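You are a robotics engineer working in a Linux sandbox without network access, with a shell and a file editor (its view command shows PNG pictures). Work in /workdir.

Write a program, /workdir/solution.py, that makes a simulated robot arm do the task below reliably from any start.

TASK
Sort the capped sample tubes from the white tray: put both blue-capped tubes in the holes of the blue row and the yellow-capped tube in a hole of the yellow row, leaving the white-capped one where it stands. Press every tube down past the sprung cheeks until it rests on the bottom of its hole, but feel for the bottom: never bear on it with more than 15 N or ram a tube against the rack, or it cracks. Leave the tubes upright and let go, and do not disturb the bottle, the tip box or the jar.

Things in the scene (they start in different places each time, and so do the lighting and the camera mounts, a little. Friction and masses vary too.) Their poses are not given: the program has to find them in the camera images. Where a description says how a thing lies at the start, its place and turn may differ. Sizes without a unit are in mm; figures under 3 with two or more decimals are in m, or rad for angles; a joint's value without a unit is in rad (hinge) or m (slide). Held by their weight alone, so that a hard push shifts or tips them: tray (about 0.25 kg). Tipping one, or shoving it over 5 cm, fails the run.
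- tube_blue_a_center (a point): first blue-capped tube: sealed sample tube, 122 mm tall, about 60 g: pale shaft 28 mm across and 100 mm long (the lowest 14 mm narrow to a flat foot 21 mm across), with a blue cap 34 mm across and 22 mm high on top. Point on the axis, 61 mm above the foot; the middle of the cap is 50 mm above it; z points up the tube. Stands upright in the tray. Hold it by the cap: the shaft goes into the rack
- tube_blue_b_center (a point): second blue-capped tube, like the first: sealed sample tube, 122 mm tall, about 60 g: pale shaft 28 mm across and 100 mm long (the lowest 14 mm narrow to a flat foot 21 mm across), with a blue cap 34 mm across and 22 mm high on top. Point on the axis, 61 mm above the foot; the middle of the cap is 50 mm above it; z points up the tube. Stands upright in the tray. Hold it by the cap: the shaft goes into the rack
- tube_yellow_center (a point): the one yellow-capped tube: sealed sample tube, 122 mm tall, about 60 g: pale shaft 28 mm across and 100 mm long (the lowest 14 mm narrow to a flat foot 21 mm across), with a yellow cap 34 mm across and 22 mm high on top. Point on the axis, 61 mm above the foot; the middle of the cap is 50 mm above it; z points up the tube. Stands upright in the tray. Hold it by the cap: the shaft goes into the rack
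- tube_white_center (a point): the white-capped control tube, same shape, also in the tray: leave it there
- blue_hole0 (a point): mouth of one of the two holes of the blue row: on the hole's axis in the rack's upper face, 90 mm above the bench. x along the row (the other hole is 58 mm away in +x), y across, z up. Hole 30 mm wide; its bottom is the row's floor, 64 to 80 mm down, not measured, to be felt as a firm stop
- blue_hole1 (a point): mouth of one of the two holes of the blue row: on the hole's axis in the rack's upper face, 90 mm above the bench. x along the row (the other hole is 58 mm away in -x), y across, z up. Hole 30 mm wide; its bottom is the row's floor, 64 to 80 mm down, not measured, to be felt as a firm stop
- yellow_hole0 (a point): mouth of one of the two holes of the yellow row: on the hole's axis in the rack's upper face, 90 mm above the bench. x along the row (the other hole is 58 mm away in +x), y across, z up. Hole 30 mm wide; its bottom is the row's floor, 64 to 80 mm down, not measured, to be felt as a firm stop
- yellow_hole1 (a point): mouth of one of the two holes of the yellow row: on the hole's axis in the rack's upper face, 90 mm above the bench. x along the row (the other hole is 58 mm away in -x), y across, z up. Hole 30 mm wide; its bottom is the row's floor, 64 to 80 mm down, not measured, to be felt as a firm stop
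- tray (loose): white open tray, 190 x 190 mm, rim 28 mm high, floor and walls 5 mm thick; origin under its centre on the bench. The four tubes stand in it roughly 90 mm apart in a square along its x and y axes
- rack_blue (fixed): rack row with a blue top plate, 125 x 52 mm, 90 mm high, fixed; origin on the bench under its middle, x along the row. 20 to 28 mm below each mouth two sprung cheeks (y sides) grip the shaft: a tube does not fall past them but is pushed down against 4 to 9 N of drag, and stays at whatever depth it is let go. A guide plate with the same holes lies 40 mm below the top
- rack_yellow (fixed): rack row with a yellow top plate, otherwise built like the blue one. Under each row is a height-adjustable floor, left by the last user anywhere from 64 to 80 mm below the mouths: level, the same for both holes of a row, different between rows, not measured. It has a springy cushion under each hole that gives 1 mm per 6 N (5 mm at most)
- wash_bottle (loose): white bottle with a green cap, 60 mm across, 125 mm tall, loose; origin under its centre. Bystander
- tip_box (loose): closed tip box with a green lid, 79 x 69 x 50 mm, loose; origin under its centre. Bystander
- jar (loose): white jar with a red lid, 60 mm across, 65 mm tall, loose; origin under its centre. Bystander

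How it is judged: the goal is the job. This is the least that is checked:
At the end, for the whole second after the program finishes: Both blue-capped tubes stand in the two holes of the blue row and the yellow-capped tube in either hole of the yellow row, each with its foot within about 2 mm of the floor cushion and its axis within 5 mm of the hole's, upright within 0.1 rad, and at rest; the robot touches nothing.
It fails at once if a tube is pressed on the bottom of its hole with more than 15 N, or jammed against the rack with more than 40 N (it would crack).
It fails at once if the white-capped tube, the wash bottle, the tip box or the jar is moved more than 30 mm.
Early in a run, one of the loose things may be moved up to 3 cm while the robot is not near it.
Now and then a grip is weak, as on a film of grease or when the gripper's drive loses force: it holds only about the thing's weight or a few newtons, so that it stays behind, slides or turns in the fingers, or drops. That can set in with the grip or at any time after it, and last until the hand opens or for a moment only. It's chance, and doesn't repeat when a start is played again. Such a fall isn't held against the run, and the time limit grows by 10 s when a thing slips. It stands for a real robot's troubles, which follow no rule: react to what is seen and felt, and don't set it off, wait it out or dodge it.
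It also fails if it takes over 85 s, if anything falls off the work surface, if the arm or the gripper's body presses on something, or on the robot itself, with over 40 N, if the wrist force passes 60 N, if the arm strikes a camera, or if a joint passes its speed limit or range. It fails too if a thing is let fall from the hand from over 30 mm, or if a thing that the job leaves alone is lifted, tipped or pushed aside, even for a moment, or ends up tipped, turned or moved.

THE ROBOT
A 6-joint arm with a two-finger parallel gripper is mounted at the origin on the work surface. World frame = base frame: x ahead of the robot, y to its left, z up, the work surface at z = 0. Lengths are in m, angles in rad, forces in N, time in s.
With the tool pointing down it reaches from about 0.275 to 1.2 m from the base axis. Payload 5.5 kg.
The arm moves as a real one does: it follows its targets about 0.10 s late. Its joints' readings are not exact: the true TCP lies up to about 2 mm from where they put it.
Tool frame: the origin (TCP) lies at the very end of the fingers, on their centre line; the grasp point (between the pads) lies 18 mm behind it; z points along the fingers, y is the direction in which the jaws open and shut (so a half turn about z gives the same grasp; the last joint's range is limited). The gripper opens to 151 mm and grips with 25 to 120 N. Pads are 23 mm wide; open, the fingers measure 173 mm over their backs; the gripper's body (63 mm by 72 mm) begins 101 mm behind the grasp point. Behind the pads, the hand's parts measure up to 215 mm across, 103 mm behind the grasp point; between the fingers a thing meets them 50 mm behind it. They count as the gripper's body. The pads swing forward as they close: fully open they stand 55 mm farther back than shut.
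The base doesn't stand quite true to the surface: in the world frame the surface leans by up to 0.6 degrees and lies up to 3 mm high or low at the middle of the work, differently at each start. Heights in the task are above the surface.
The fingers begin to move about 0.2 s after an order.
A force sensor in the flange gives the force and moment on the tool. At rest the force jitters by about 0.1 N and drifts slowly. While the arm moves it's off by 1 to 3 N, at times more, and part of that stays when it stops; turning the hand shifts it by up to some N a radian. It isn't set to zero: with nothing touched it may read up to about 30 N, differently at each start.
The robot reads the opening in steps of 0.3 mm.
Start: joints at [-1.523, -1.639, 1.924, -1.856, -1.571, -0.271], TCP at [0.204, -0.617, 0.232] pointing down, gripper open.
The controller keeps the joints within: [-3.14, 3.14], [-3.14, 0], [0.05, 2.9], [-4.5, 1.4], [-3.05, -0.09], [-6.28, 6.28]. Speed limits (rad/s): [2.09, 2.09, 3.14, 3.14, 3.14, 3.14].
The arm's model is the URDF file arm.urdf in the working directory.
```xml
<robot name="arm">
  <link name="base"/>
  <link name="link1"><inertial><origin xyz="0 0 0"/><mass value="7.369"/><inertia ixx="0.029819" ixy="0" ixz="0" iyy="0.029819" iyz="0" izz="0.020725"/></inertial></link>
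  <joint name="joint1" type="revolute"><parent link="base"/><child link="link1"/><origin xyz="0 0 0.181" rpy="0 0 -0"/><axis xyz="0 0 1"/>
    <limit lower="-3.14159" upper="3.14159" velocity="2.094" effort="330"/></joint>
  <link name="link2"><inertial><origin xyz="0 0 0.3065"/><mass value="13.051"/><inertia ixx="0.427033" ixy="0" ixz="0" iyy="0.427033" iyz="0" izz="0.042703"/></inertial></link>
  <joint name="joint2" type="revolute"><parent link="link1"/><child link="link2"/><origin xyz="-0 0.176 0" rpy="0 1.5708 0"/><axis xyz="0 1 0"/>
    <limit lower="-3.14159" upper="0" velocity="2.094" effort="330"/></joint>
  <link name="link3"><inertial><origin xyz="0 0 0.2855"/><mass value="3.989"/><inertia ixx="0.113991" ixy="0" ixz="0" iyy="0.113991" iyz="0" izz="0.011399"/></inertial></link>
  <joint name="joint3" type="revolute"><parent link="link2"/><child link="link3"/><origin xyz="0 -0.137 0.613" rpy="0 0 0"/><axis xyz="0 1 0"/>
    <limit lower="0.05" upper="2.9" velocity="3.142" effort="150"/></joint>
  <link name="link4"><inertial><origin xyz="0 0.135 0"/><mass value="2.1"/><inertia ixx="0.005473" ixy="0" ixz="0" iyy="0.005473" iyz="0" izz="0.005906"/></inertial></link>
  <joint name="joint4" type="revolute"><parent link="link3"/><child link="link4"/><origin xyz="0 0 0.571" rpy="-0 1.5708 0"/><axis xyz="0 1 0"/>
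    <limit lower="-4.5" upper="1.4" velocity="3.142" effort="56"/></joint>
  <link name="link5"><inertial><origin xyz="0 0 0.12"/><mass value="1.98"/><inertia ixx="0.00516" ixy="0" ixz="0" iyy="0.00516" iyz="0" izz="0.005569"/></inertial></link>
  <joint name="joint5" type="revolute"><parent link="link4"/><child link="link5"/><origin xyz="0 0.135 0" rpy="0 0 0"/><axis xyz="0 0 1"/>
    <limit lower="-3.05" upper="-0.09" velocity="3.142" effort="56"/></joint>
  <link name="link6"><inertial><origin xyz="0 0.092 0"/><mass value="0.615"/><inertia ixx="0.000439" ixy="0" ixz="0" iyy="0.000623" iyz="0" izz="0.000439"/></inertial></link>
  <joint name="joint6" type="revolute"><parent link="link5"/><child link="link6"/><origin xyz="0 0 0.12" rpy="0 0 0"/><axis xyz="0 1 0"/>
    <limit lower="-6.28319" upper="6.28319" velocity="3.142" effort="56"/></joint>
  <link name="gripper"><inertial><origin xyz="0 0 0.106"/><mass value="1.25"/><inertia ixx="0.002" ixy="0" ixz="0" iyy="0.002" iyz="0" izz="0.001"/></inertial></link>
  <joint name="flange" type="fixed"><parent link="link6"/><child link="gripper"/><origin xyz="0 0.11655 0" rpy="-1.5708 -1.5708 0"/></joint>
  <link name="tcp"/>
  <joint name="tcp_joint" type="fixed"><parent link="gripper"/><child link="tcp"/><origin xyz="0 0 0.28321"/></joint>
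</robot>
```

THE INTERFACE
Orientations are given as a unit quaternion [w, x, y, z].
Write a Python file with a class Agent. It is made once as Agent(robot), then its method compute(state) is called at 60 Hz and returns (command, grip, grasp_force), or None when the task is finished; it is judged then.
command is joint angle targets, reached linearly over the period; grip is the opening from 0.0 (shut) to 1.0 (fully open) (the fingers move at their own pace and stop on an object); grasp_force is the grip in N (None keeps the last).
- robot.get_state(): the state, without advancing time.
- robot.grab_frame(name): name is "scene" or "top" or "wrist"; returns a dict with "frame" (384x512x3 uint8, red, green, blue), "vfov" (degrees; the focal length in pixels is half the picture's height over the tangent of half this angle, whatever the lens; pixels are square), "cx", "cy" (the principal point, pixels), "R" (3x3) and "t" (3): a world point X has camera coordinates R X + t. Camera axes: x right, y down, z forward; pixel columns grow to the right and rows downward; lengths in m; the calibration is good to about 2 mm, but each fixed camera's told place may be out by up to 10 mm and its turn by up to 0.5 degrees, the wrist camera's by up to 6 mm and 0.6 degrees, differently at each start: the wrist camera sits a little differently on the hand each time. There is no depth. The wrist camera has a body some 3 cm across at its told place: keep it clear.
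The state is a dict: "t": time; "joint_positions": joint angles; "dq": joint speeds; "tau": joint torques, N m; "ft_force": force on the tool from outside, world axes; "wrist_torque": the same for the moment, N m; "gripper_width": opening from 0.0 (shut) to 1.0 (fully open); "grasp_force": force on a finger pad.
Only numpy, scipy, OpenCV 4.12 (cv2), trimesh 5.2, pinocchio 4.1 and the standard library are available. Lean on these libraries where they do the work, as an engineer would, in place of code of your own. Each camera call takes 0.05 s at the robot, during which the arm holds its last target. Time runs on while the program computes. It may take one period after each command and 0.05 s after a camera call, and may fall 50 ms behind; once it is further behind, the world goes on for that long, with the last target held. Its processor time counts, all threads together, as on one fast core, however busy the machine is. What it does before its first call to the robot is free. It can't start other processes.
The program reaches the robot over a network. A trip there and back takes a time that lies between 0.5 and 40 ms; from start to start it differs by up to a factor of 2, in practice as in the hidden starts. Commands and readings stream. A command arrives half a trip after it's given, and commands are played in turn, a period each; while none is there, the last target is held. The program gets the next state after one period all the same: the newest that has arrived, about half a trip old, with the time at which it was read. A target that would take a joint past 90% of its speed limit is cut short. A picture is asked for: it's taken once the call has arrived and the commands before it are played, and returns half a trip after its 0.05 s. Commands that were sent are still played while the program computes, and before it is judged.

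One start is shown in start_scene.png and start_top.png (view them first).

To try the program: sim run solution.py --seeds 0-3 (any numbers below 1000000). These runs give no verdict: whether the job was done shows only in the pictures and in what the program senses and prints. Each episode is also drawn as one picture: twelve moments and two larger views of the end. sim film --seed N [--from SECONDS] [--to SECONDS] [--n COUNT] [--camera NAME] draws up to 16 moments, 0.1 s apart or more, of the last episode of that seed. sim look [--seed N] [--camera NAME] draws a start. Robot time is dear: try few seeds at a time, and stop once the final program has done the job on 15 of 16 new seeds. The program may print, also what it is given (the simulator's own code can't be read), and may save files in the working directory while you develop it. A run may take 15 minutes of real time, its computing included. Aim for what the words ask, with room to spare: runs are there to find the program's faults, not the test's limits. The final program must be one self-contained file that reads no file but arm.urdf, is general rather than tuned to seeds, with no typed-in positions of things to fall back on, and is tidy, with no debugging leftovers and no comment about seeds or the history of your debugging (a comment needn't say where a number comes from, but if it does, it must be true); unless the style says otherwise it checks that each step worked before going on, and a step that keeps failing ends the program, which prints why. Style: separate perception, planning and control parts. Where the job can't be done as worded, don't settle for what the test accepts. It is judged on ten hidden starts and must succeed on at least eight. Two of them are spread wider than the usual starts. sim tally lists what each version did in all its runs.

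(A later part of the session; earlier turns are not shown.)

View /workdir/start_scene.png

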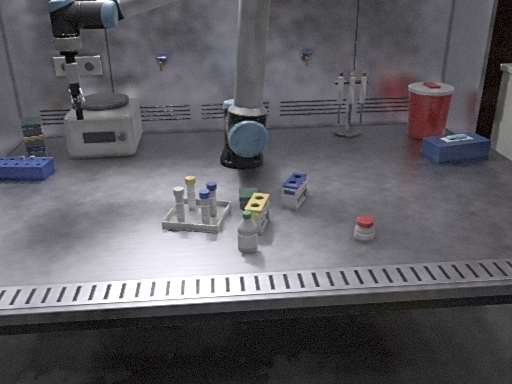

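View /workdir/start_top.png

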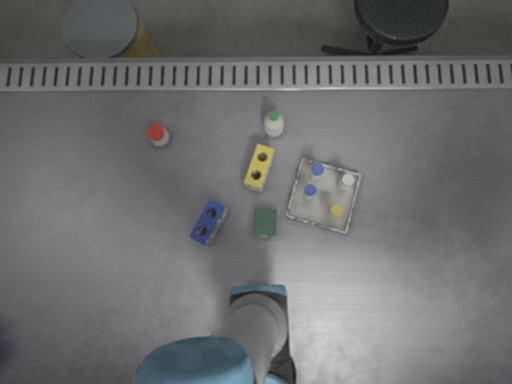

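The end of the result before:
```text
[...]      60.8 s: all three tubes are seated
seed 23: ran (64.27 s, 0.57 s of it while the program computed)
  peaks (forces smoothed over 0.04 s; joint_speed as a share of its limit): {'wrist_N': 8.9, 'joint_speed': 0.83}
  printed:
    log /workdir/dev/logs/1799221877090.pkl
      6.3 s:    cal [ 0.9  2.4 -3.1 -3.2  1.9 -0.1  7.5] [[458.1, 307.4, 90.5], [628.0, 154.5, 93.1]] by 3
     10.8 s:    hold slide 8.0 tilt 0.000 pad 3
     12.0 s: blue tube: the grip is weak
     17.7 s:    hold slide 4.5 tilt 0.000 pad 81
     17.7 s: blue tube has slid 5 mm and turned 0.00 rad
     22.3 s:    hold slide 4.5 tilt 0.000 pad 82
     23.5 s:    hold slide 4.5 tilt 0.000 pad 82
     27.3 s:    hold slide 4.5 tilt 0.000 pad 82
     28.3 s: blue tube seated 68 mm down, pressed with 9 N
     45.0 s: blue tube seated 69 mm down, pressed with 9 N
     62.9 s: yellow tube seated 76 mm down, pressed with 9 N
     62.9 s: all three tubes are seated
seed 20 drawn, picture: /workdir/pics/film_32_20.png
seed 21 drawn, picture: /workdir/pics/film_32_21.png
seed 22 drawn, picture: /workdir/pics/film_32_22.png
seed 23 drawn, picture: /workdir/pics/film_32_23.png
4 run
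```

```bash
cd /workdir; grep -nE '^(class|def) |^    def ' solution.py | awk -F'[:( ]+' '{printf "%s:%s ", $1, $3} END{print ""}'; sed -n '/^# -* geometry/,/^class Perception/p' solution.py
```

```bash
cd /workdir; sed -n '/^class Kinematics/,/^class Arm/p' solution.py
```

```text
53:Setback 57:NoRoom 61:Failure 67:unit 71:wrap 75:azimuth 79:direction 83:pose 89:apply 93:shifted 97:about_z 101:downward 106:heading 111:cylinder 119:rectangle 123:square_grid 128:edges 134:Rack 139:mouth 142:corners 147:Tube 158:foot 162:upright 165:gap 173:Bystander 179:Hold 185:point 192:cap 196:foot 199:placing 208:Patch 213:misfit 217:View 220:__init__ 229:extrinsics 234:eye 238:project 244:rays 249:at_height 254:scale 259:brightness 262:chroma 273:saturation 278:outlines 304:footprint 309:patches 321:within_work 326:sample_at 330:enclosing_circle 335:outside 343:robust_fit 345:cost 355:plate_misfit 367:cap_body 371:cap_misfit 376:shaft_evidence 390:find_rim 408:normalised 415:HoldGauge 421:__init__ 427:detail 431:cap_patterns 441:shaft_patterns 451:slide 458:hold 472:Perception 475:__init__ 483:look 487:bench 490:ground 495:obstacles 506:survey 517:find_tubes 528:note_bystanders 540:fit_tray 557:move_tray 564:find_white 578:note_plates 599:calibrate 629:cap_outline 645:sight_standing 660:sight_stray 669:fit_stray 697:settle_cap 705:note_knocked_over 713:cap_shows 721:Kinematics 722:__init__ 727:forward 731:inverse 743:line 760:duration 766:follow_safely 781:easy_yaw 787:Planner 790:__init__ 794:clearance 807:viewpoint 814:safe_height 819:grasp_yaw 830:insertion_yaw 844:free_spots 856:raised 861:set_down 873:way_down_room 880:fallen_grasps 904:surroundings 908:reaches 913:stand_up 922:drag 954:smooth_step 959:Arm 962:__init__ 972:update 983:orders 987:hand 991:opening 995:holding 999:grip_is_weak 1002:check_holding 1006:force 1009:command 1012:wait 1017:settle 1024:tare 1028:move 1041:rise 1044:travel 1052:await_opening 1059:release 1063:close 1077:sink 1086:push 1096:drag 1108:feel_floor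 1126:Agent 1127:__init__ 1136:compute 1147:say 1150:job 1169:persist 1179:survey 1183:go_look 1189:measure_racks 1199:measure_tray 1213:find 1233:inspect 1255:sort 1267:hover 1274:grip 1280:check_hold 1290:sight_at_rest 1308:pick 1332:depth 1336:level 1340:free_hole 1344:note_in_hole 1347:insert 1385:enter 1393:grip_in_hole 1420:seat 1451:check_depth 1459:drag_clear 1480:stand_up 1508:set_down 1525:let_go 
# ------------------------------------------------------------------ geometry

def unit(v):
    return v / np.linalg.norm(v)


def wrap(angle):
    return (angle + np.pi) % (2 * np.pi) - np.pi


def azimuth(v):
    return np.arctan2(v[1], v[0])


def direction(yaw, pitch=0.0):
    return np.array([np.cos(yaw) * np.cos(pitch), np.sin(yaw) * np.cos(pitch), np.sin(pitch)])


def pose(position, rotation):
    T = np.eye(4)
    T[:3, :3], T[:3, 3] = rotation, position
    return T


def apply(T, points):
    return points @ T[:3, :3].T + T[:3, 3]


def shifted(T, offset):
    return pose(T[:3, 3] + offset, T[:3, :3])


def about_z(yaw):
    return pin.exp3(UP * yaw)


def downward(yaw, tilt=0.0):
    """Tool orientation pointing down with its x axis at `yaw`, the fingers then tilted towards that axis."""
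    return about_z(yaw) @ np.diag([1.0, -1.0, -1.0]) @ pin.exp3(np.array([0.0, tilt, 0.0]))


def heading(T):
    """The yaw of `downward` that has the same jaw axis as T."""
    return np.arctan2(T[0, 1], -T[1, 1])


def cylinder(start, axis, length, radius, rings=2, count=32):
    """Points on evenly spaced rings round a cylinder."""
    a = unit(np.cross(axis, [1.0, 0.0, 0.0] if abs(axis[0]) < 0.8 else UP))
    turn = np.linspace(0, 2 * np.pi, count, endpoint=False)[:, None]
    ring = start + radius * (np.cos(turn) * a + np.sin(turn) * np.cross(axis, a))
    return np.vstack([ring + axis * s for s in np.linspace(0, length, rings)])


def rectangle(length, width):
    return np.array([[1, 1, 0], [-1, 1, 0], [-1, -1, 0], [1, -1, 0]]) * [length / 2, width / 2, 0]


def square_grid(reach, step):
    steps = np.arange(-reach, reach + step / 2, step)
    return np.array(list(product(steps, steps, [0.0])))


def edges(corners, count):
    """Points along the sides of a polygon."""
    return np.linspace(corners, np.roll(corners, 1, 0), count, endpoint=False).reshape(-1, 3)


@dataclass(eq=False)
class Rack:
    colour: str
    centre: np.ndarray  # middle of the upper face
    yaw: float

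    def mouth(self, hole):
        return self.centre + direction(self.yaw) * HOLE_PITCH * (hole - 0.5)

    def corners(self, depth=0.0):
        return self.centre - UP * depth + rectangle(*RACK_SIZE) @ about_z(self.yaw).T


@dataclass(eq=False)
class Tube:
    colour: str
    cap: np.ndarray  # middle of the cap
    axis: np.ndarray = field(default_factory=UP.copy)  # from foot to cap
    sightings: list = field(default_factory=list)
    hole: int | None = None  # the hole it stands in
    lost: bool = False  # its pose is only a guess
    felt_floor: bool = False
    setbacks: int = 0

    @property
    def foot(self):
        return self.cap - self.axis * CAP_ABOVE_FOOT

    @property
    def upright(self):
        return self.axis[2] > 0.999

    def gap(self, points):
        """Least distance from the points to the tube's surface."""
        station = np.clip((self.cap - points) @ self.axis, 0, CAP_ABOVE_FOOT - FOOT_RADIUS)
        radius = np.where(station < CAP_HEIGHT / 2, CAP_RADIUS, SHAFT_RADIUS)
        return (np.linalg.norm(points - self.cap + station[:, None] * self.axis, axis=1) - radius).min()


@dataclass(eq=False)
class Bystander:
    top: np.ndarray  # middle of its lid
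    outline: np.ndarray  # seen from above, about `top`


@dataclass
class Hold:
    """How a tube sits in the fingers."""
    slide: float = 0.0  # towards the fingertips
    tilt: float = 0.0  # about the jaws' axis
    station: float = 0.0  # how far below the middle of the cap it is gripped

    def point(self, below_cap, radius=0.0):
        """In the tool frame, a point of the tube's axis or, at `radius`, of its side towards the camera."""
        along = np.array([np.sin(self.tilt), 0.0, np.cos(self.tilt)])
        across = np.array([np.cos(self.tilt), 0.0, -np.sin(self.tilt)])
        return UP * (self.slide - GRASP_DEPTH) + np.multiply.outer(below_cap - self.station, along) + radius * across

    @property
    def cap(self):
        return self.point(0.0)

    @property
    def foot(self):
        return self.point(CAP_ABOVE_FOOT)

    def placing(self, foot, yaw):
        """The hand pose that holds the tube upright with its foot at `foot`."""
        R = downward(yaw, -self.tilt)
        return pose(foot - R @ self.foot, R)


# ---------------------------------------------------------------- perception

@dataclass
class Patch:
    centre: np.ndarray
    size: np.ndarray  # length and width
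    yaw: float

    def misfit(self, size):
        return np.abs(self.size - size).max()


class View:
    """One white-balanced picture with its camera model."""

    def __init__(self, shot, correction):
        self.image = cv2.GaussianBlur(shot["frame"].astype(np.float32), (0, 0), 0.7)
        sample = self.image[::6, ::6].reshape(-1, 3) + 1
        self.image /= np.median(sample / sample.mean(1, keepdims=True), axis=0)
        self.R, self.t = np.array(shot["R"]), np.array(shot["t"])
        self.focal = self.image.shape[0] / 2 / np.tan(np.radians(shot["vfov"]) / 2)
        self.principal = np.array([shot["cx"], shot["cy"]])
        self.correction = correction  # shift (3), turn (3) and radial distortion (1) on top of the told values

    def extrinsics(self):
        turn = pin.exp3(self.correction[3:6])
        return turn @ self.R, turn @ self.t + self.correction[:3]

    @property
    def eye(self):
        R, t = self.extrinsics()
        return -R.T @ t

    def project(self, points):
        R, t = self.extrinsics()
        local = points @ R.T + t
        u = local[..., :2] / local[..., 2:]
        return u * (1 + self.correction[6] * (u * u).sum(-1, keepdims=True)) * self.focal + self.principal

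    def rays(self, pixels):
        u = (pixels - self.principal) / self.focal
        u = u / (1 + self.correction[6] * (u * u).sum(-1, keepdims=True))
        return np.concatenate([u, np.ones_like(u[..., :1])], axis=-1) @ self.extrinsics()[0]

    def at_height(self, pixels, z):
        """Where the pixels' rays cross the level z."""
        rays, eye = self.rays(pixels), self.eye
        return eye + rays * (z - eye[2]) / rays[..., 2:]

    def scale(self, point):
        """Pixels per metre at a point."""
        R, t = self.extrinsics()
        return self.focal / (R @ point + t)[2]

    def brightness(self):
        return np.log(cv2.cvtColor(self.image, cv2.COLOR_RGB2GRAY) + 10)

    def chroma(self, colour):
        """How strongly each pixel shows the colour, and whether its hue fits."""
        r, g, b = cv2.split(self.image)
        if colour == "blue":
            return b - (r + g) / 2, b - g > 1.3 * (g - r)
        if colour == "yellow":
            return (r + g) / 2 - b, np.abs(r - g) < 0.8 * (g - b)
        if colour == "green":
            return 1.7 * (g - (r + b) / 2), g > np.maximum(r, b) + 5
        return r - (g + b) / 2, r - g > 2 * (g - b)

    def saturation(self, colour, floor=12):
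        """The colour's strength relative to brightness; `floor` keeps noise in the dark down."""
        r, g, b = cv2.split(self.image)
        return self.chroma(colour)[0] / (np.minimum(np.maximum(np.maximum(r, g), b), 160) + floor)

    def outlines(self, colour, level, min_length=36, ignore=()):
        """Sub-pixel outlines of the coloured patches, as (points, is_hole), outside the bodies in `ignore`."""
        strength, hue_fits = self.chroma(colour)
        mask = ((self.saturation(colour, 40) > level) & hue_fits).astype(np.uint8)
        mask = cv2.morphologyEx(mask, cv2.MORPH_OPEN, np.ones((3, 3), np.uint8))
        for body in ignore:
            hull = cv2.convexHull(np.clip(self.project(body), -4000, 4000).round().astype(np.int32))
            cv2.fillConvexPoly(mask, hull, 0)
            cv2.polylines(mask, [hull], True, 0, 4)
        contours, tree = cv2.findContours(mask, cv2.RETR_CCOMP, cv2.CHAIN_APPROX_NONE)
        steps = np.arange(-3, 3.6, 0.5)
        found = []
        for i, contour in enumerate(contours):
            if len(contour) < min_length:
                continue
            p = contour[:, 0].astype(float)
            along = np.roll(p, -3, 0) - np.roll(p, 3, 0)
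            normal = along[:, ::-1] * [-1, 1] / (np.linalg.norm(along, axis=1)[:, None] + 1e-6)
            profile = sample_at(strength, p[:, None] + normal[:, None] * steps[:, None])
            fall = np.maximum(-np.diff(profile, axis=1), 0) ** 2
            p += normal * ((fall * (steps[1:] - 0.25)).sum(1) / (fall.sum(1) + 1e-6))[:, None]
            p = p[(p > 4).all(1) & (p < np.array(mask.shape[::-1]) - 5).all(1)]
            if len(p) >= min_length / 2:
                found.append((p, tree[0, i, 3] >= 0))
        return found

    def footprint(self, points, z):
        """The rectangle round an outline on the level z."""
        (x, y), (a, b), angle = cv2.minAreaRect(self.at_height(points, z)[:, :2].astype(np.float32))
        return Patch(np.array([x, y, z]), np.array([max(a, b), min(a, b)]), np.radians(angle + 90 * (a < b)))

    def patches(self, colour, z, size, tolerance):
        """The coloured patches of about that size on the level z within the arm's reach, the likeliest first."""
        found = []
        for level in COLOUR_LEVELS:
            patches = [self.footprint(points, z) for points, is_hole in self.outlines(colour, level, 16) if not is_hole]
            for patch in sorted(patches, key=lambda p: p.misfit(size)):
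                is_new = all(np.linalg.norm(patch.centre - p.centre) > size[1] for p in found)
                if is_new and within_work(patch.centre) and patch.misfit(size) < tolerance:
                    found.append(patch)
        return found


def within_work(point):
    """Whether a point lies ahead of the robot and within its reach."""
    return abs(azimuth(point)) < 1.15 and 0.25 < np.hypot(point[0], point[1]) < 1.05


def sample_at(image, pixels):
    return cv2.remap(image, pixels.astype(np.float32), None, cv2.INTER_LINEAR, borderMode=cv2.BORDER_REPLICATE)


def enclosing_circle(points):
    centre, radius = cv2.minEnclosingCircle(points.astype(np.float32))
    return np.array(centre), radius


def outside(model, points):
    """Signed distance of image points from the convex hull of the model's image points."""
    hull = model[cv2.convexHull(model.astype(np.float32), returnPoints=False)[:, 0]]
    edge = np.roll(hull, -1, 0) - hull
    normal = edge[:, ::-1] * [1, -1] / np.linalg.norm(edge, axis=1)[:, None]
    return (points @ normal.T - (hull * normal).sum(1)).max(1)


def robust_fit(residuals, start, spread, scales):
    """Least squares with a Cauchy loss at each of the `scales` in turn, and a Gaussian prior about `start`."""
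    def cost(x, scale):
        r = residuals(x)
        return np.r_[np.sign(r) * scale * np.sqrt(np.log1p((r / scale) ** 2)), (x - start) / spread]

    x = start
    for scale in scales:
        x = least_squares(cost, x, args=(scale,), x_scale=spread, ftol=1e-3, max_nfev=12).x
    return x


def plate_misfit(view, rack, points, hole):
    """Pixel errors of an outline of a rack's plate; edges where its side wall shows count for less."""
    if hole is None:
        top = outside(view.project(rack.corners()), points)
        both = outside(view.project(np.r_[rack.corners(), rack.corners(PLATE_THICKNESS / 2)]), points)
    else:
        rim = cylinder(rack.mouth(hole), UP, 0.0, HOLE_RADIUS, rings=1)
        top = outside(view.project(rim), points)
        both = np.maximum(top, outside(view.project(rim - UP * PLATE_THICKNESS), points))
    return both / (1 + 2 * np.abs(top - both))


def cap_body(cap, axis):
    return cylinder(cap - axis * CAP_HEIGHT / 2, axis, CAP_HEIGHT, CAP_SEEN_RADIUS)


def cap_misfit(sightings, cap, axis):
    body = cap_body(cap, axis)
    return np.concatenate([outside(view.project(body), points) for view, points in sightings])


def shaft_evidence(view, cap, axes):
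    """For each of the axes, how clearly the picture shows a pale shaft running that way from the cap."""
    spine = cap - axes[:, None] * np.linspace(0.02, 0.092, 16)[:, None]
    across = np.cross(axes[:, None], spine - view.eye)
    across /= np.linalg.norm(across, axis=-1, keepdims=True)
    image, total = view.brightness(), 0.0
    for side in (-1, 1):
        inner, outer = (sample_at(image, view.project(spine + side * across * (SHAFT_RADIUS + gap)))
                        for gap in (-0.002, 0.002))
        edge = np.tanh((inner - outer) / 0.15).mean(1)
        total += np.maximum(edge, -0.5 * edge)
    return total + np.tanh((sample_at(image, view.project(spine)) - np.median(image[::8, ::8])) / 0.4).mean(1) / 2


def find_rim(view, colour, cap, reach):
    """How much higher than `cap` an upright tube's cap stands, within `reach`, or None if that is not seen.

    It is told by the cap's lower rim, which shows against the pale shaft whatever lies behind the tube.
    """
    shifts = np.arange(-reach, reach, 0.00025)
    arc = np.array([direction(azimuth(view.eye - cap) + turn) for turn in np.linspace(-0.4, 0.4, 13)])
    pixels = view.project(cap + CAP_SEEN_RADIUS * arc + (shifts[:, None, None] - CAP_HEIGHT / 2) * UP)
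    inward = unit(pixels[-1, 6] - pixels[0, 6])
    saturation = view.saturation(colour)
    shaft, side = (sample_at(saturation, pixels + inward * k).mean(1) for k in (-1.5, 1.5))
    contrast = (side - shaft) / (np.abs(shaft) + np.abs(side) + 0.15)
    best = (contrast * (side - shaft > 0.05)).argmax()
    near = np.abs(shifts - shifts[best]) < 0.004
    best = np.where(near, side - shaft, 0).argmax()
    return shifts[best] if contrast[best] > 0.15 and 0 < best < len(shifts) - 1 else None


def normalised(patterns):
    """Each pattern flattened, with zero mean and unit length."""
    flat = patterns.reshape(len(patterns), -1)
    flat = flat - flat.mean(1, keepdims=True)
    return flat / (np.linalg.norm(flat, axis=1, keepdims=True) + 1e-9)


class HoldGauge:
    """Tells how a tube has moved in the fingers, by matching its fine detail to a picture taken at the grasp."""

    SLIDES = np.arange(-0.040, 0.0321, 0.0005)
    TILTS = np.radians(np.arange(-12, 25.1, 0.5))

    def __init__(self, colour, view, hand):
        self.colour = colour
        self.cap = self.cap_patterns(view, hand, np.zeros(1))[0]
        self.shaft = self.shaft_patterns(view, hand, [Hold()])[0]

    @staticmethod
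    def detail(view):
        image = view.brightness()
        return np.tanh((image - cv2.GaussianBlur(image, (0, 0), 2.0)) / 0.06)

    def cap_patterns(self, view, hand, slides):
        """What the picture shows of the cap's ribs and edges, were it slid by each of the amounts."""
        turn, station = np.meshgrid(np.linspace(-0.7, 0.7, 25), np.linspace(-0.019, 0.019, 28))
        surface = np.stack([CAP_SEEN_RADIUS * np.cos(turn), CAP_SEEN_RADIUS * np.sin(turn), station], -1)
        pixels = view.project(apply(hand, Hold().cap + surface.reshape(-1, 3) + slides[:, None, None] * UP))
        detail = self.detail(view)
        colour_step = np.tanh(cv2.Sobel(view.saturation(self.colour), -1, 0, 1, ksize=5) / 128 / 0.04)
        layers = detail, np.abs(detail), colour_step
        return np.hstack([normalised(sample_at(layer, pixels)) for layer in layers]) / np.sqrt(len(layers))

    def shaft_patterns(self, view, hand, holds):
        """What the picture shows of the shaft's label and end, for each of the holds."""
        stations = np.arange(0.022, 0.106, 0.001)
        spine = view.project(apply(hand, np.array([hold.point(stations, SHAFT_RADIUS) for hold in holds])))
        lines = cv2.GaussianBlur(np.abs(self.detail(view)), (0, 0), 0.8)  # they show light or dark, as the light falls
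        tint = np.clip(view.saturation("yellow"), -0.1, 0.2)
        arc = [(du, du * du / 42) for du in range(-6, 7, 2)]  # pixels, round the shaft
        patterns = [sum(sample_at(layer, spine + offset) for offset in arc) for layer in (lines, tint)]
        return np.hstack([normalised(p - gaussian_filter1d(p, 10, axis=1)) for p in patterns]) / np.sqrt(2)

    def slide(self, view, hand, before):
        """How far the cap has slid; where the picture leaves doubt, the slide seen `before` is favoured."""
        likeness = self.cap_patterns(view, hand, self.SLIDES) @ self.cap
        if likeness.max() < 0.2:
            raise Setback("its cap is not seen between the fingers")
        return self.SLIDES[np.argmax(likeness + 0.12 * (np.abs(self.SLIDES - before) < 0.002))]

    def hold(self, view, hand, slide):
        """The hold of a tube that may have turned as well as slid."""
        # A turn moves the cap's rim too: each tilt gets slides that keep the rim near the ray where it is seen.
        eye = (view.eye - hand[:3, 3]) @ hand[:3, :3]
        ray = Hold(slide).point(CAP_HEIGHT / 2, CAP_SEEN_RADIUS) - eye
        holds = []
        for tilt in self.TILTS:
            rim = Hold(0.0, tilt).point(CAP_HEIGHT / 2, CAP_SEEN_RADIUS) - eye
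            holds += [Hold(rim[0] * ray[2] / ray[0] - rim[2] + doubt, tilt) for doubt in (-0.002, 0.0, 0.002)]
        likeness = self.shaft_patterns(view, hand, holds) @ self.shaft
        straight = likeness[[abs(h.tilt) < 0.02 for h in holds]].max()
        return holds[likeness.argmax()] if likeness.max() > max(0.45, straight + 0.2) else Hold(slide)


class Perception:
```

```text
class Kinematics:
    def __init__(self):
        self.model = pin.buildModelFromUrdf("arm.urdf")
        self.data = self.model.createData()
        self.tcp = self.model.getFrameId("tcp")

    def forward(self, q):
        pin.framesForwardKinematics(self.model, self.data, q)
        return self.data.oMf[self.tcp].homogeneous.copy()

    def inverse(self, T, q):
        for _ in range(30):
            now = self.forward(q)
            error = np.r_[T[:3, 3] - now[:3, 3], pin.log3(T[:3, :3] @ now[:3, :3].T)]
            if np.abs(error).max() < 1e-6:
                if np.all((q > self.model.lowerPositionLimit + 0.03) & (q < self.model.upperPositionLimit - 0.03)):
                    return q
                break
            J = pin.computeFrameJacobian(self.model, self.data, q, self.tcp, pin.LOCAL_WORLD_ALIGNED)
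            q = q + np.clip(np.linalg.lstsq(J, error, rcond=None)[0], -0.5, 0.5)
        raise Setback(f"the hand cannot reach {T[:3, 3].round(3)}")

    def line(self, q, goal):
        """The straight way to `goal` as a function of 0..1, and the joints at each tenth of it."""
        start = self.forward(q)
        turn = wrap(heading(goal) - heading(start))
        if abs(q[5] + azimuth(goal[:3, 3]) - azimuth(start[:3, 3]) - turn) > 5.8:
            turn -= np.sign(turn) * 2 * np.pi
        lean = pin.log3((about_z(turn) @ start[:3, :3]).T @ goal[:3, :3])

        def way(u):
            rotation = about_z(u * turn) @ start[:3, :3] @ pin.exp3(u * lean)
            return pose(start[:3, 3] + u * (goal - start)[:3, 3], rotation)

        joints = [q]
        for u in np.linspace(0.1, 1, 10):
            joints.append(self.inverse(way(u), joints[-1]))
        return way, np.array(joints)

    def duration(self, joints, distance, accel):
        """The time a minimum-jerk move along a `line` needs."""
        rates = 10 * np.abs(np.diff(joints, axis=0)).max(0)
        return max(0.2, np.sqrt(5.8 * distance / accel), np.sqrt(5.8 * rates.max() / 10),
                   (1.875 * rates / (0.85 * self.model.velocityLimit)).max())

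    def follow_safely(self, q, goals):
        """The joints after passing the goals, or None if the wrist would come near the bench or the arm."""
        for goal in goals:
            try:
                joints = self.line(q, goal)[1]
            except Setback:
                return None
            for q in joints[2::2]:
                self.forward(q)
                wrist = np.array([self.data.oMi[i].translation for i in (4, 5, 6)])
                folded = np.hypot(*wrist[2, :2]) < 0.27 or q[2] > 2.7 or abs(q[4] + np.pi / 2) > 1.1
                if folded or wrist[:, 2].min() < 0.21:
                    return None
        return q

    def easy_yaw(self, q, point):
        """The hand's yaw over `point` that turns the last joint only to bring it back from far out."""
        hand = self.forward(q)
        return heading(hand) + azimuth(point) - azimuth(hand[:3, 3]) + q[5] - np.clip(q[5], -1.5, 1.5)


class Planner:
    """Chooses hand poses and heights that keep clear of what is known."""

    def __init__(self, scene, kinematics):
        self.scene, self.kinematics = scene, kinematics

    @staticmethod
    def clearance(hand, points, opening=OPENING):
        """Least distance from the points to the hand, which is modelled as boxes in the tool frame."""
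        boxes = (((0.0, 0.0, -0.020), (0.012, opening / 2 + 0.012, 0.020)),  # fingers
                 ((0.0, 0.0, -0.047), (0.012, opening / 2 + 0.019, 0.010)),  # knuckles
                 ((0.0, 0.0, -0.090), (0.017, opening / 2 + 0.034, 0.036)),  # links
                 ((0.0, 0.0, -0.202), (0.038, 0.048, 0.083)),  # body
                 ((0.100, 0.0, -0.223), (0.025, 0.040, 0.025)),  # camera
                 ((0.0, 0.0, -0.400), (0.075, 0.075, 0.115)))  # wrist
        local = (points - hand[:3, 3]) @ hand[:3, :3]
        gaps = [np.abs(local - centre) - half for centre, half in boxes]
        return min((np.linalg.norm(np.maximum(g, 0), axis=1) + np.minimum(g.max(1), 0)).min() for g in gaps)

    @staticmethod
    def viewpoint(point, yaw, distance, tilt=0.0):
        """A hand pose that shows `point` in the upper part of the wrist picture, clear of the fingers."""
        R = downward(yaw, tilt)
        tcp = point - R @ [0.06, 0.0, distance]
        tcp[:2] *= max(1.0, NEAREST_REACH / np.hypot(*tcp[:2]))
        return pose(tcp, R)

    def safe_height(self):
        """A height that clears everything."""
        tops = [tube.cap[2] + CAP_HEIGHT / 2 for tube in self.scene.tubes if not tube.lost]
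        return max(tops + [self.scene.bench + TRAY_WALL + TUBE_LENGTH]) + 0.025

    def grasp_yaw(self, tube, q):
        """The turn of the hand that leaves most room round a standing tube's cap."""
        easy = self.kinematics.easy_yaw(q, tube.cap)
        points = self.scene.obstacles(tube)
        points = points[points[:, 2] > tube.cap[2] - 0.04]

        def merit(yaw):
            return min(self.clearance(Hold().placing(tube.foot, yaw), points), 0.03) - 0.004 * abs(yaw - easy)

        return max(easy + np.radians(np.arange(-90, 91, 10)), key=merit)

    def insertion_yaw(self, tube, hole, q):
        """Jaws across the row, unless something stands in the way of that."""
        rack = self.scene.racks[tube.colour]
        points = self.scene.obstacles(tube)
        points = points[points[:, 2] > rack.centre[2] + 0.005]
        foot = rack.mouth(hole) - UP * FLOOR_DEPTHS[1]
        easy = self.kinematics.easy_yaw(q, foot)

        def merit(yaw):
            room = self.clearance(Hold().placing(foot, yaw), points)
            return min(room, 0.012) - 0.005 * abs(np.sin(yaw - rack.yaw)) - 0.0005 * abs(wrap(yaw - easy))

        return max(rack.yaw + np.radians(np.arange(0, 360, 15)), key=merit)

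    def free_spots(self, tube, near):
        """Bare places on the bench among the things, the roomy ones near `near` first."""
        points = self.scene.obstacles(tube)[::3, :2]
        low, high = points.min(0) - [0.0, 0.12], points.max(0) + [-0.03, 0.12]
        spots = []
        for x, y in product(np.arange(low[0], high[0], 0.03), np.arange(low[1], high[1], 0.03)):
            spot = np.array([x, y, self.scene.bench])
            room = np.linalg.norm(points - spot[:2], axis=1).min()
            if room > 0.06 and np.hypot(x, y) > NEAREST_REACH + 0.08 and self.scene.ground(spot) == spot[2]:
                spots.append((np.linalg.norm(spot[:2] - near[:2]) - 4 * min(room, 0.13), spot))
        return [spot for _, spot in sorted(spots, key=lambda s: s[0])]

    def raised(self, hand, hold):
        """The hand straight above where it is, with the held tube above everything."""
        lowest = apply(hand, np.array([hold.cap, hold.foot, np.zeros(3)]))[:, 2].min()
        return shifted(hand, UP * (self.scene.bench + 0.175 - lowest))

    def set_down(self, tube, hold, q):
        """A hand pose that stands the held tube on a bare place and can be reached from q, or None."""
        hand, points = self.kinematics.forward(q), self.scene.obstacles(tube)
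        for spot in self.free_spots(tube, hand[:3, 3])[:24:4]:
            easy = self.kinematics.easy_yaw(q, spot)
            for turn in sorted(np.radians(np.arange(-180, 180, 30)), key=abs):
                goal = hold.placing(spot, easy + turn)
                if (min(self.clearance(shifted(goal, UP * h), points) for h in (0.0, 0.06)) > 0.025
                        and self.kinematics.follow_safely(q, [self.raised(goal, hold), goal]) is not None):
                    return goal
        return None

    def way_down_room(self, hand, points, opening):
        """The hand's least clearance on the last part of its way straight down to a pose."""
        room = self.clearance(hand, points, opening)
        if room < 0:
            return room
        return min([room] + [self.clearance(shifted(hand, UP * h), points, opening) for h in (0.03, 0.06, 0.09, 0.12)])

    def fallen_grasps(self, tube, points, least_room):
        """The ways to grip a fallen tube, the best first, as (grasp, opening, hold).

        The hand leans over the cap's end, so that it leans the other way once the tube is upright.
        It takes the cap, or the shaft if there is no room round the cap.
        """
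        yaw, pitch = azimuth(-tube.axis), np.arcsin(tube.axis[2])
        grips = [(0.0, turn) for turn in (15, 30, 45, 55, 65, 72)] + [(0.045, 55), (0.045, 65), (0.065, 60)]
        options = []
        for (station, turn), gap in product(grips, (0.009, 0.004)):
            tilt = np.pi / 2 - pitch - np.radians(turn)
            if not -0.5 < tilt < 0.9:
                continue
            R, middle = downward(yaw, tilt), tube.cap - tube.axis * station
            radius = SHAFT_RADIUS if station else CAP_RADIUS
            height = max(middle[2] - self.scene.ground(middle), radius)
            depth = min(GRASP_DEPTH, (height - 0.001 - 0.012 * abs(np.sin(tilt))) / np.cos(tilt))
            grasp, opening = pose(middle + R[:, 2] * depth, R), 2 * (radius + gap)
            room = self.way_down_room(grasp, points, opening)
            if room > least_room:
                merit = min(room, 0.012) + 0.3 * gap - 0.005 * abs(tilt - 0.6) - 0.06 * station
                options.append((merit, grasp, opening, Hold(GRASP_DEPTH - depth, np.radians(turn), station)))
        return [option[1:] for option in sorted(options, key=lambda o: -o[0])]

    def surroundings(self, tube):
        points = self.scene.obstacles(tube)
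        return points[np.linalg.norm((points - tube.cap)[:, :2], axis=1) < 0.35]

    def reaches(self, q, hand, hold):
        """The joints once the hand has been down to a pose and up again, or None."""
        above = self.raised(hand, hold)
        return self.kinematics.follow_safely(q, [above, hand, above])

    def stand_up(self, tube, q):
        """How to stand a fallen tube up, as (grasp, opening, hold, standing pose), or None."""
        for grasp, opening, hold in self.fallen_grasps(tube, self.surroundings(tube), 0.001):
            lifted = self.reaches(q, grasp, hold)
            standing = None if lifted is None else self.set_down(tube, hold, lifted)
            if standing is not None:
                return grasp, opening, hold, standing
        return None

    def drag(self, tube, q):
        """How to slide a fallen tube along its axis to where it can be gripped, as (touch, shift), or None."""
        points, along = self.surroundings(tube), direction(azimuth(tube.axis))
        least_gap = min(tube.gap(points), 0.0) - 0.004
        ways = []
        for sign in (1, -1):
            for distance in np.arange(0.02, 0.17, 0.02):
                moved = Tube(tube.colour, tube.cap + along * sign * distance, tube.axis)
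                if moved.gap(points) < least_gap or not within_work(moved.cap):
                    break
                grasps = self.fallen_grasps(moved, points, 0.0)
                usable = [g for g in grasps if self.reaches(q, g[0], g[2]) is not None][:1]
                if usable:
                    room = self.way_down_room(usable[0][0], points, usable[0][1])
                    ways.append((min(room, 0.012) - 0.03 * distance, along * sign * distance))
                    if room > 0.012:
                        break
        easy = self.kinematics.easy_yaw(q, tube.cap)
        touches = [pose(tube.cap - tube.axis * station + UP * radius, downward(easy + turn))
                   for station, radius in ((0.045, SHAFT_RADIUS), (0.07, SHAFT_RADIUS), (0.0, CAP_RADIUS))
                   for turn in np.radians([0, 30, -30, 60, -60, 90])]
        for _, shift in sorted(ways, key=lambda w: -w[0]):
            rooms = [min(self.clearance(shifted(touch, shift * u), points, 0.0) for u in np.linspace(0, 1, 7))
                     for touch in touches]
            best = np.argmax(np.minimum(rooms, 0.008))
            if rooms[best] > 0.001:
                return touches[best], shift
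        return None


# ------------------------------------------------------------------- control

def smooth_step(u):
    """The minimum-jerk way from 0 to 1."""
    return u ** 3 * (10 - 15 * u + 6 * u * u)


class Arm:
```

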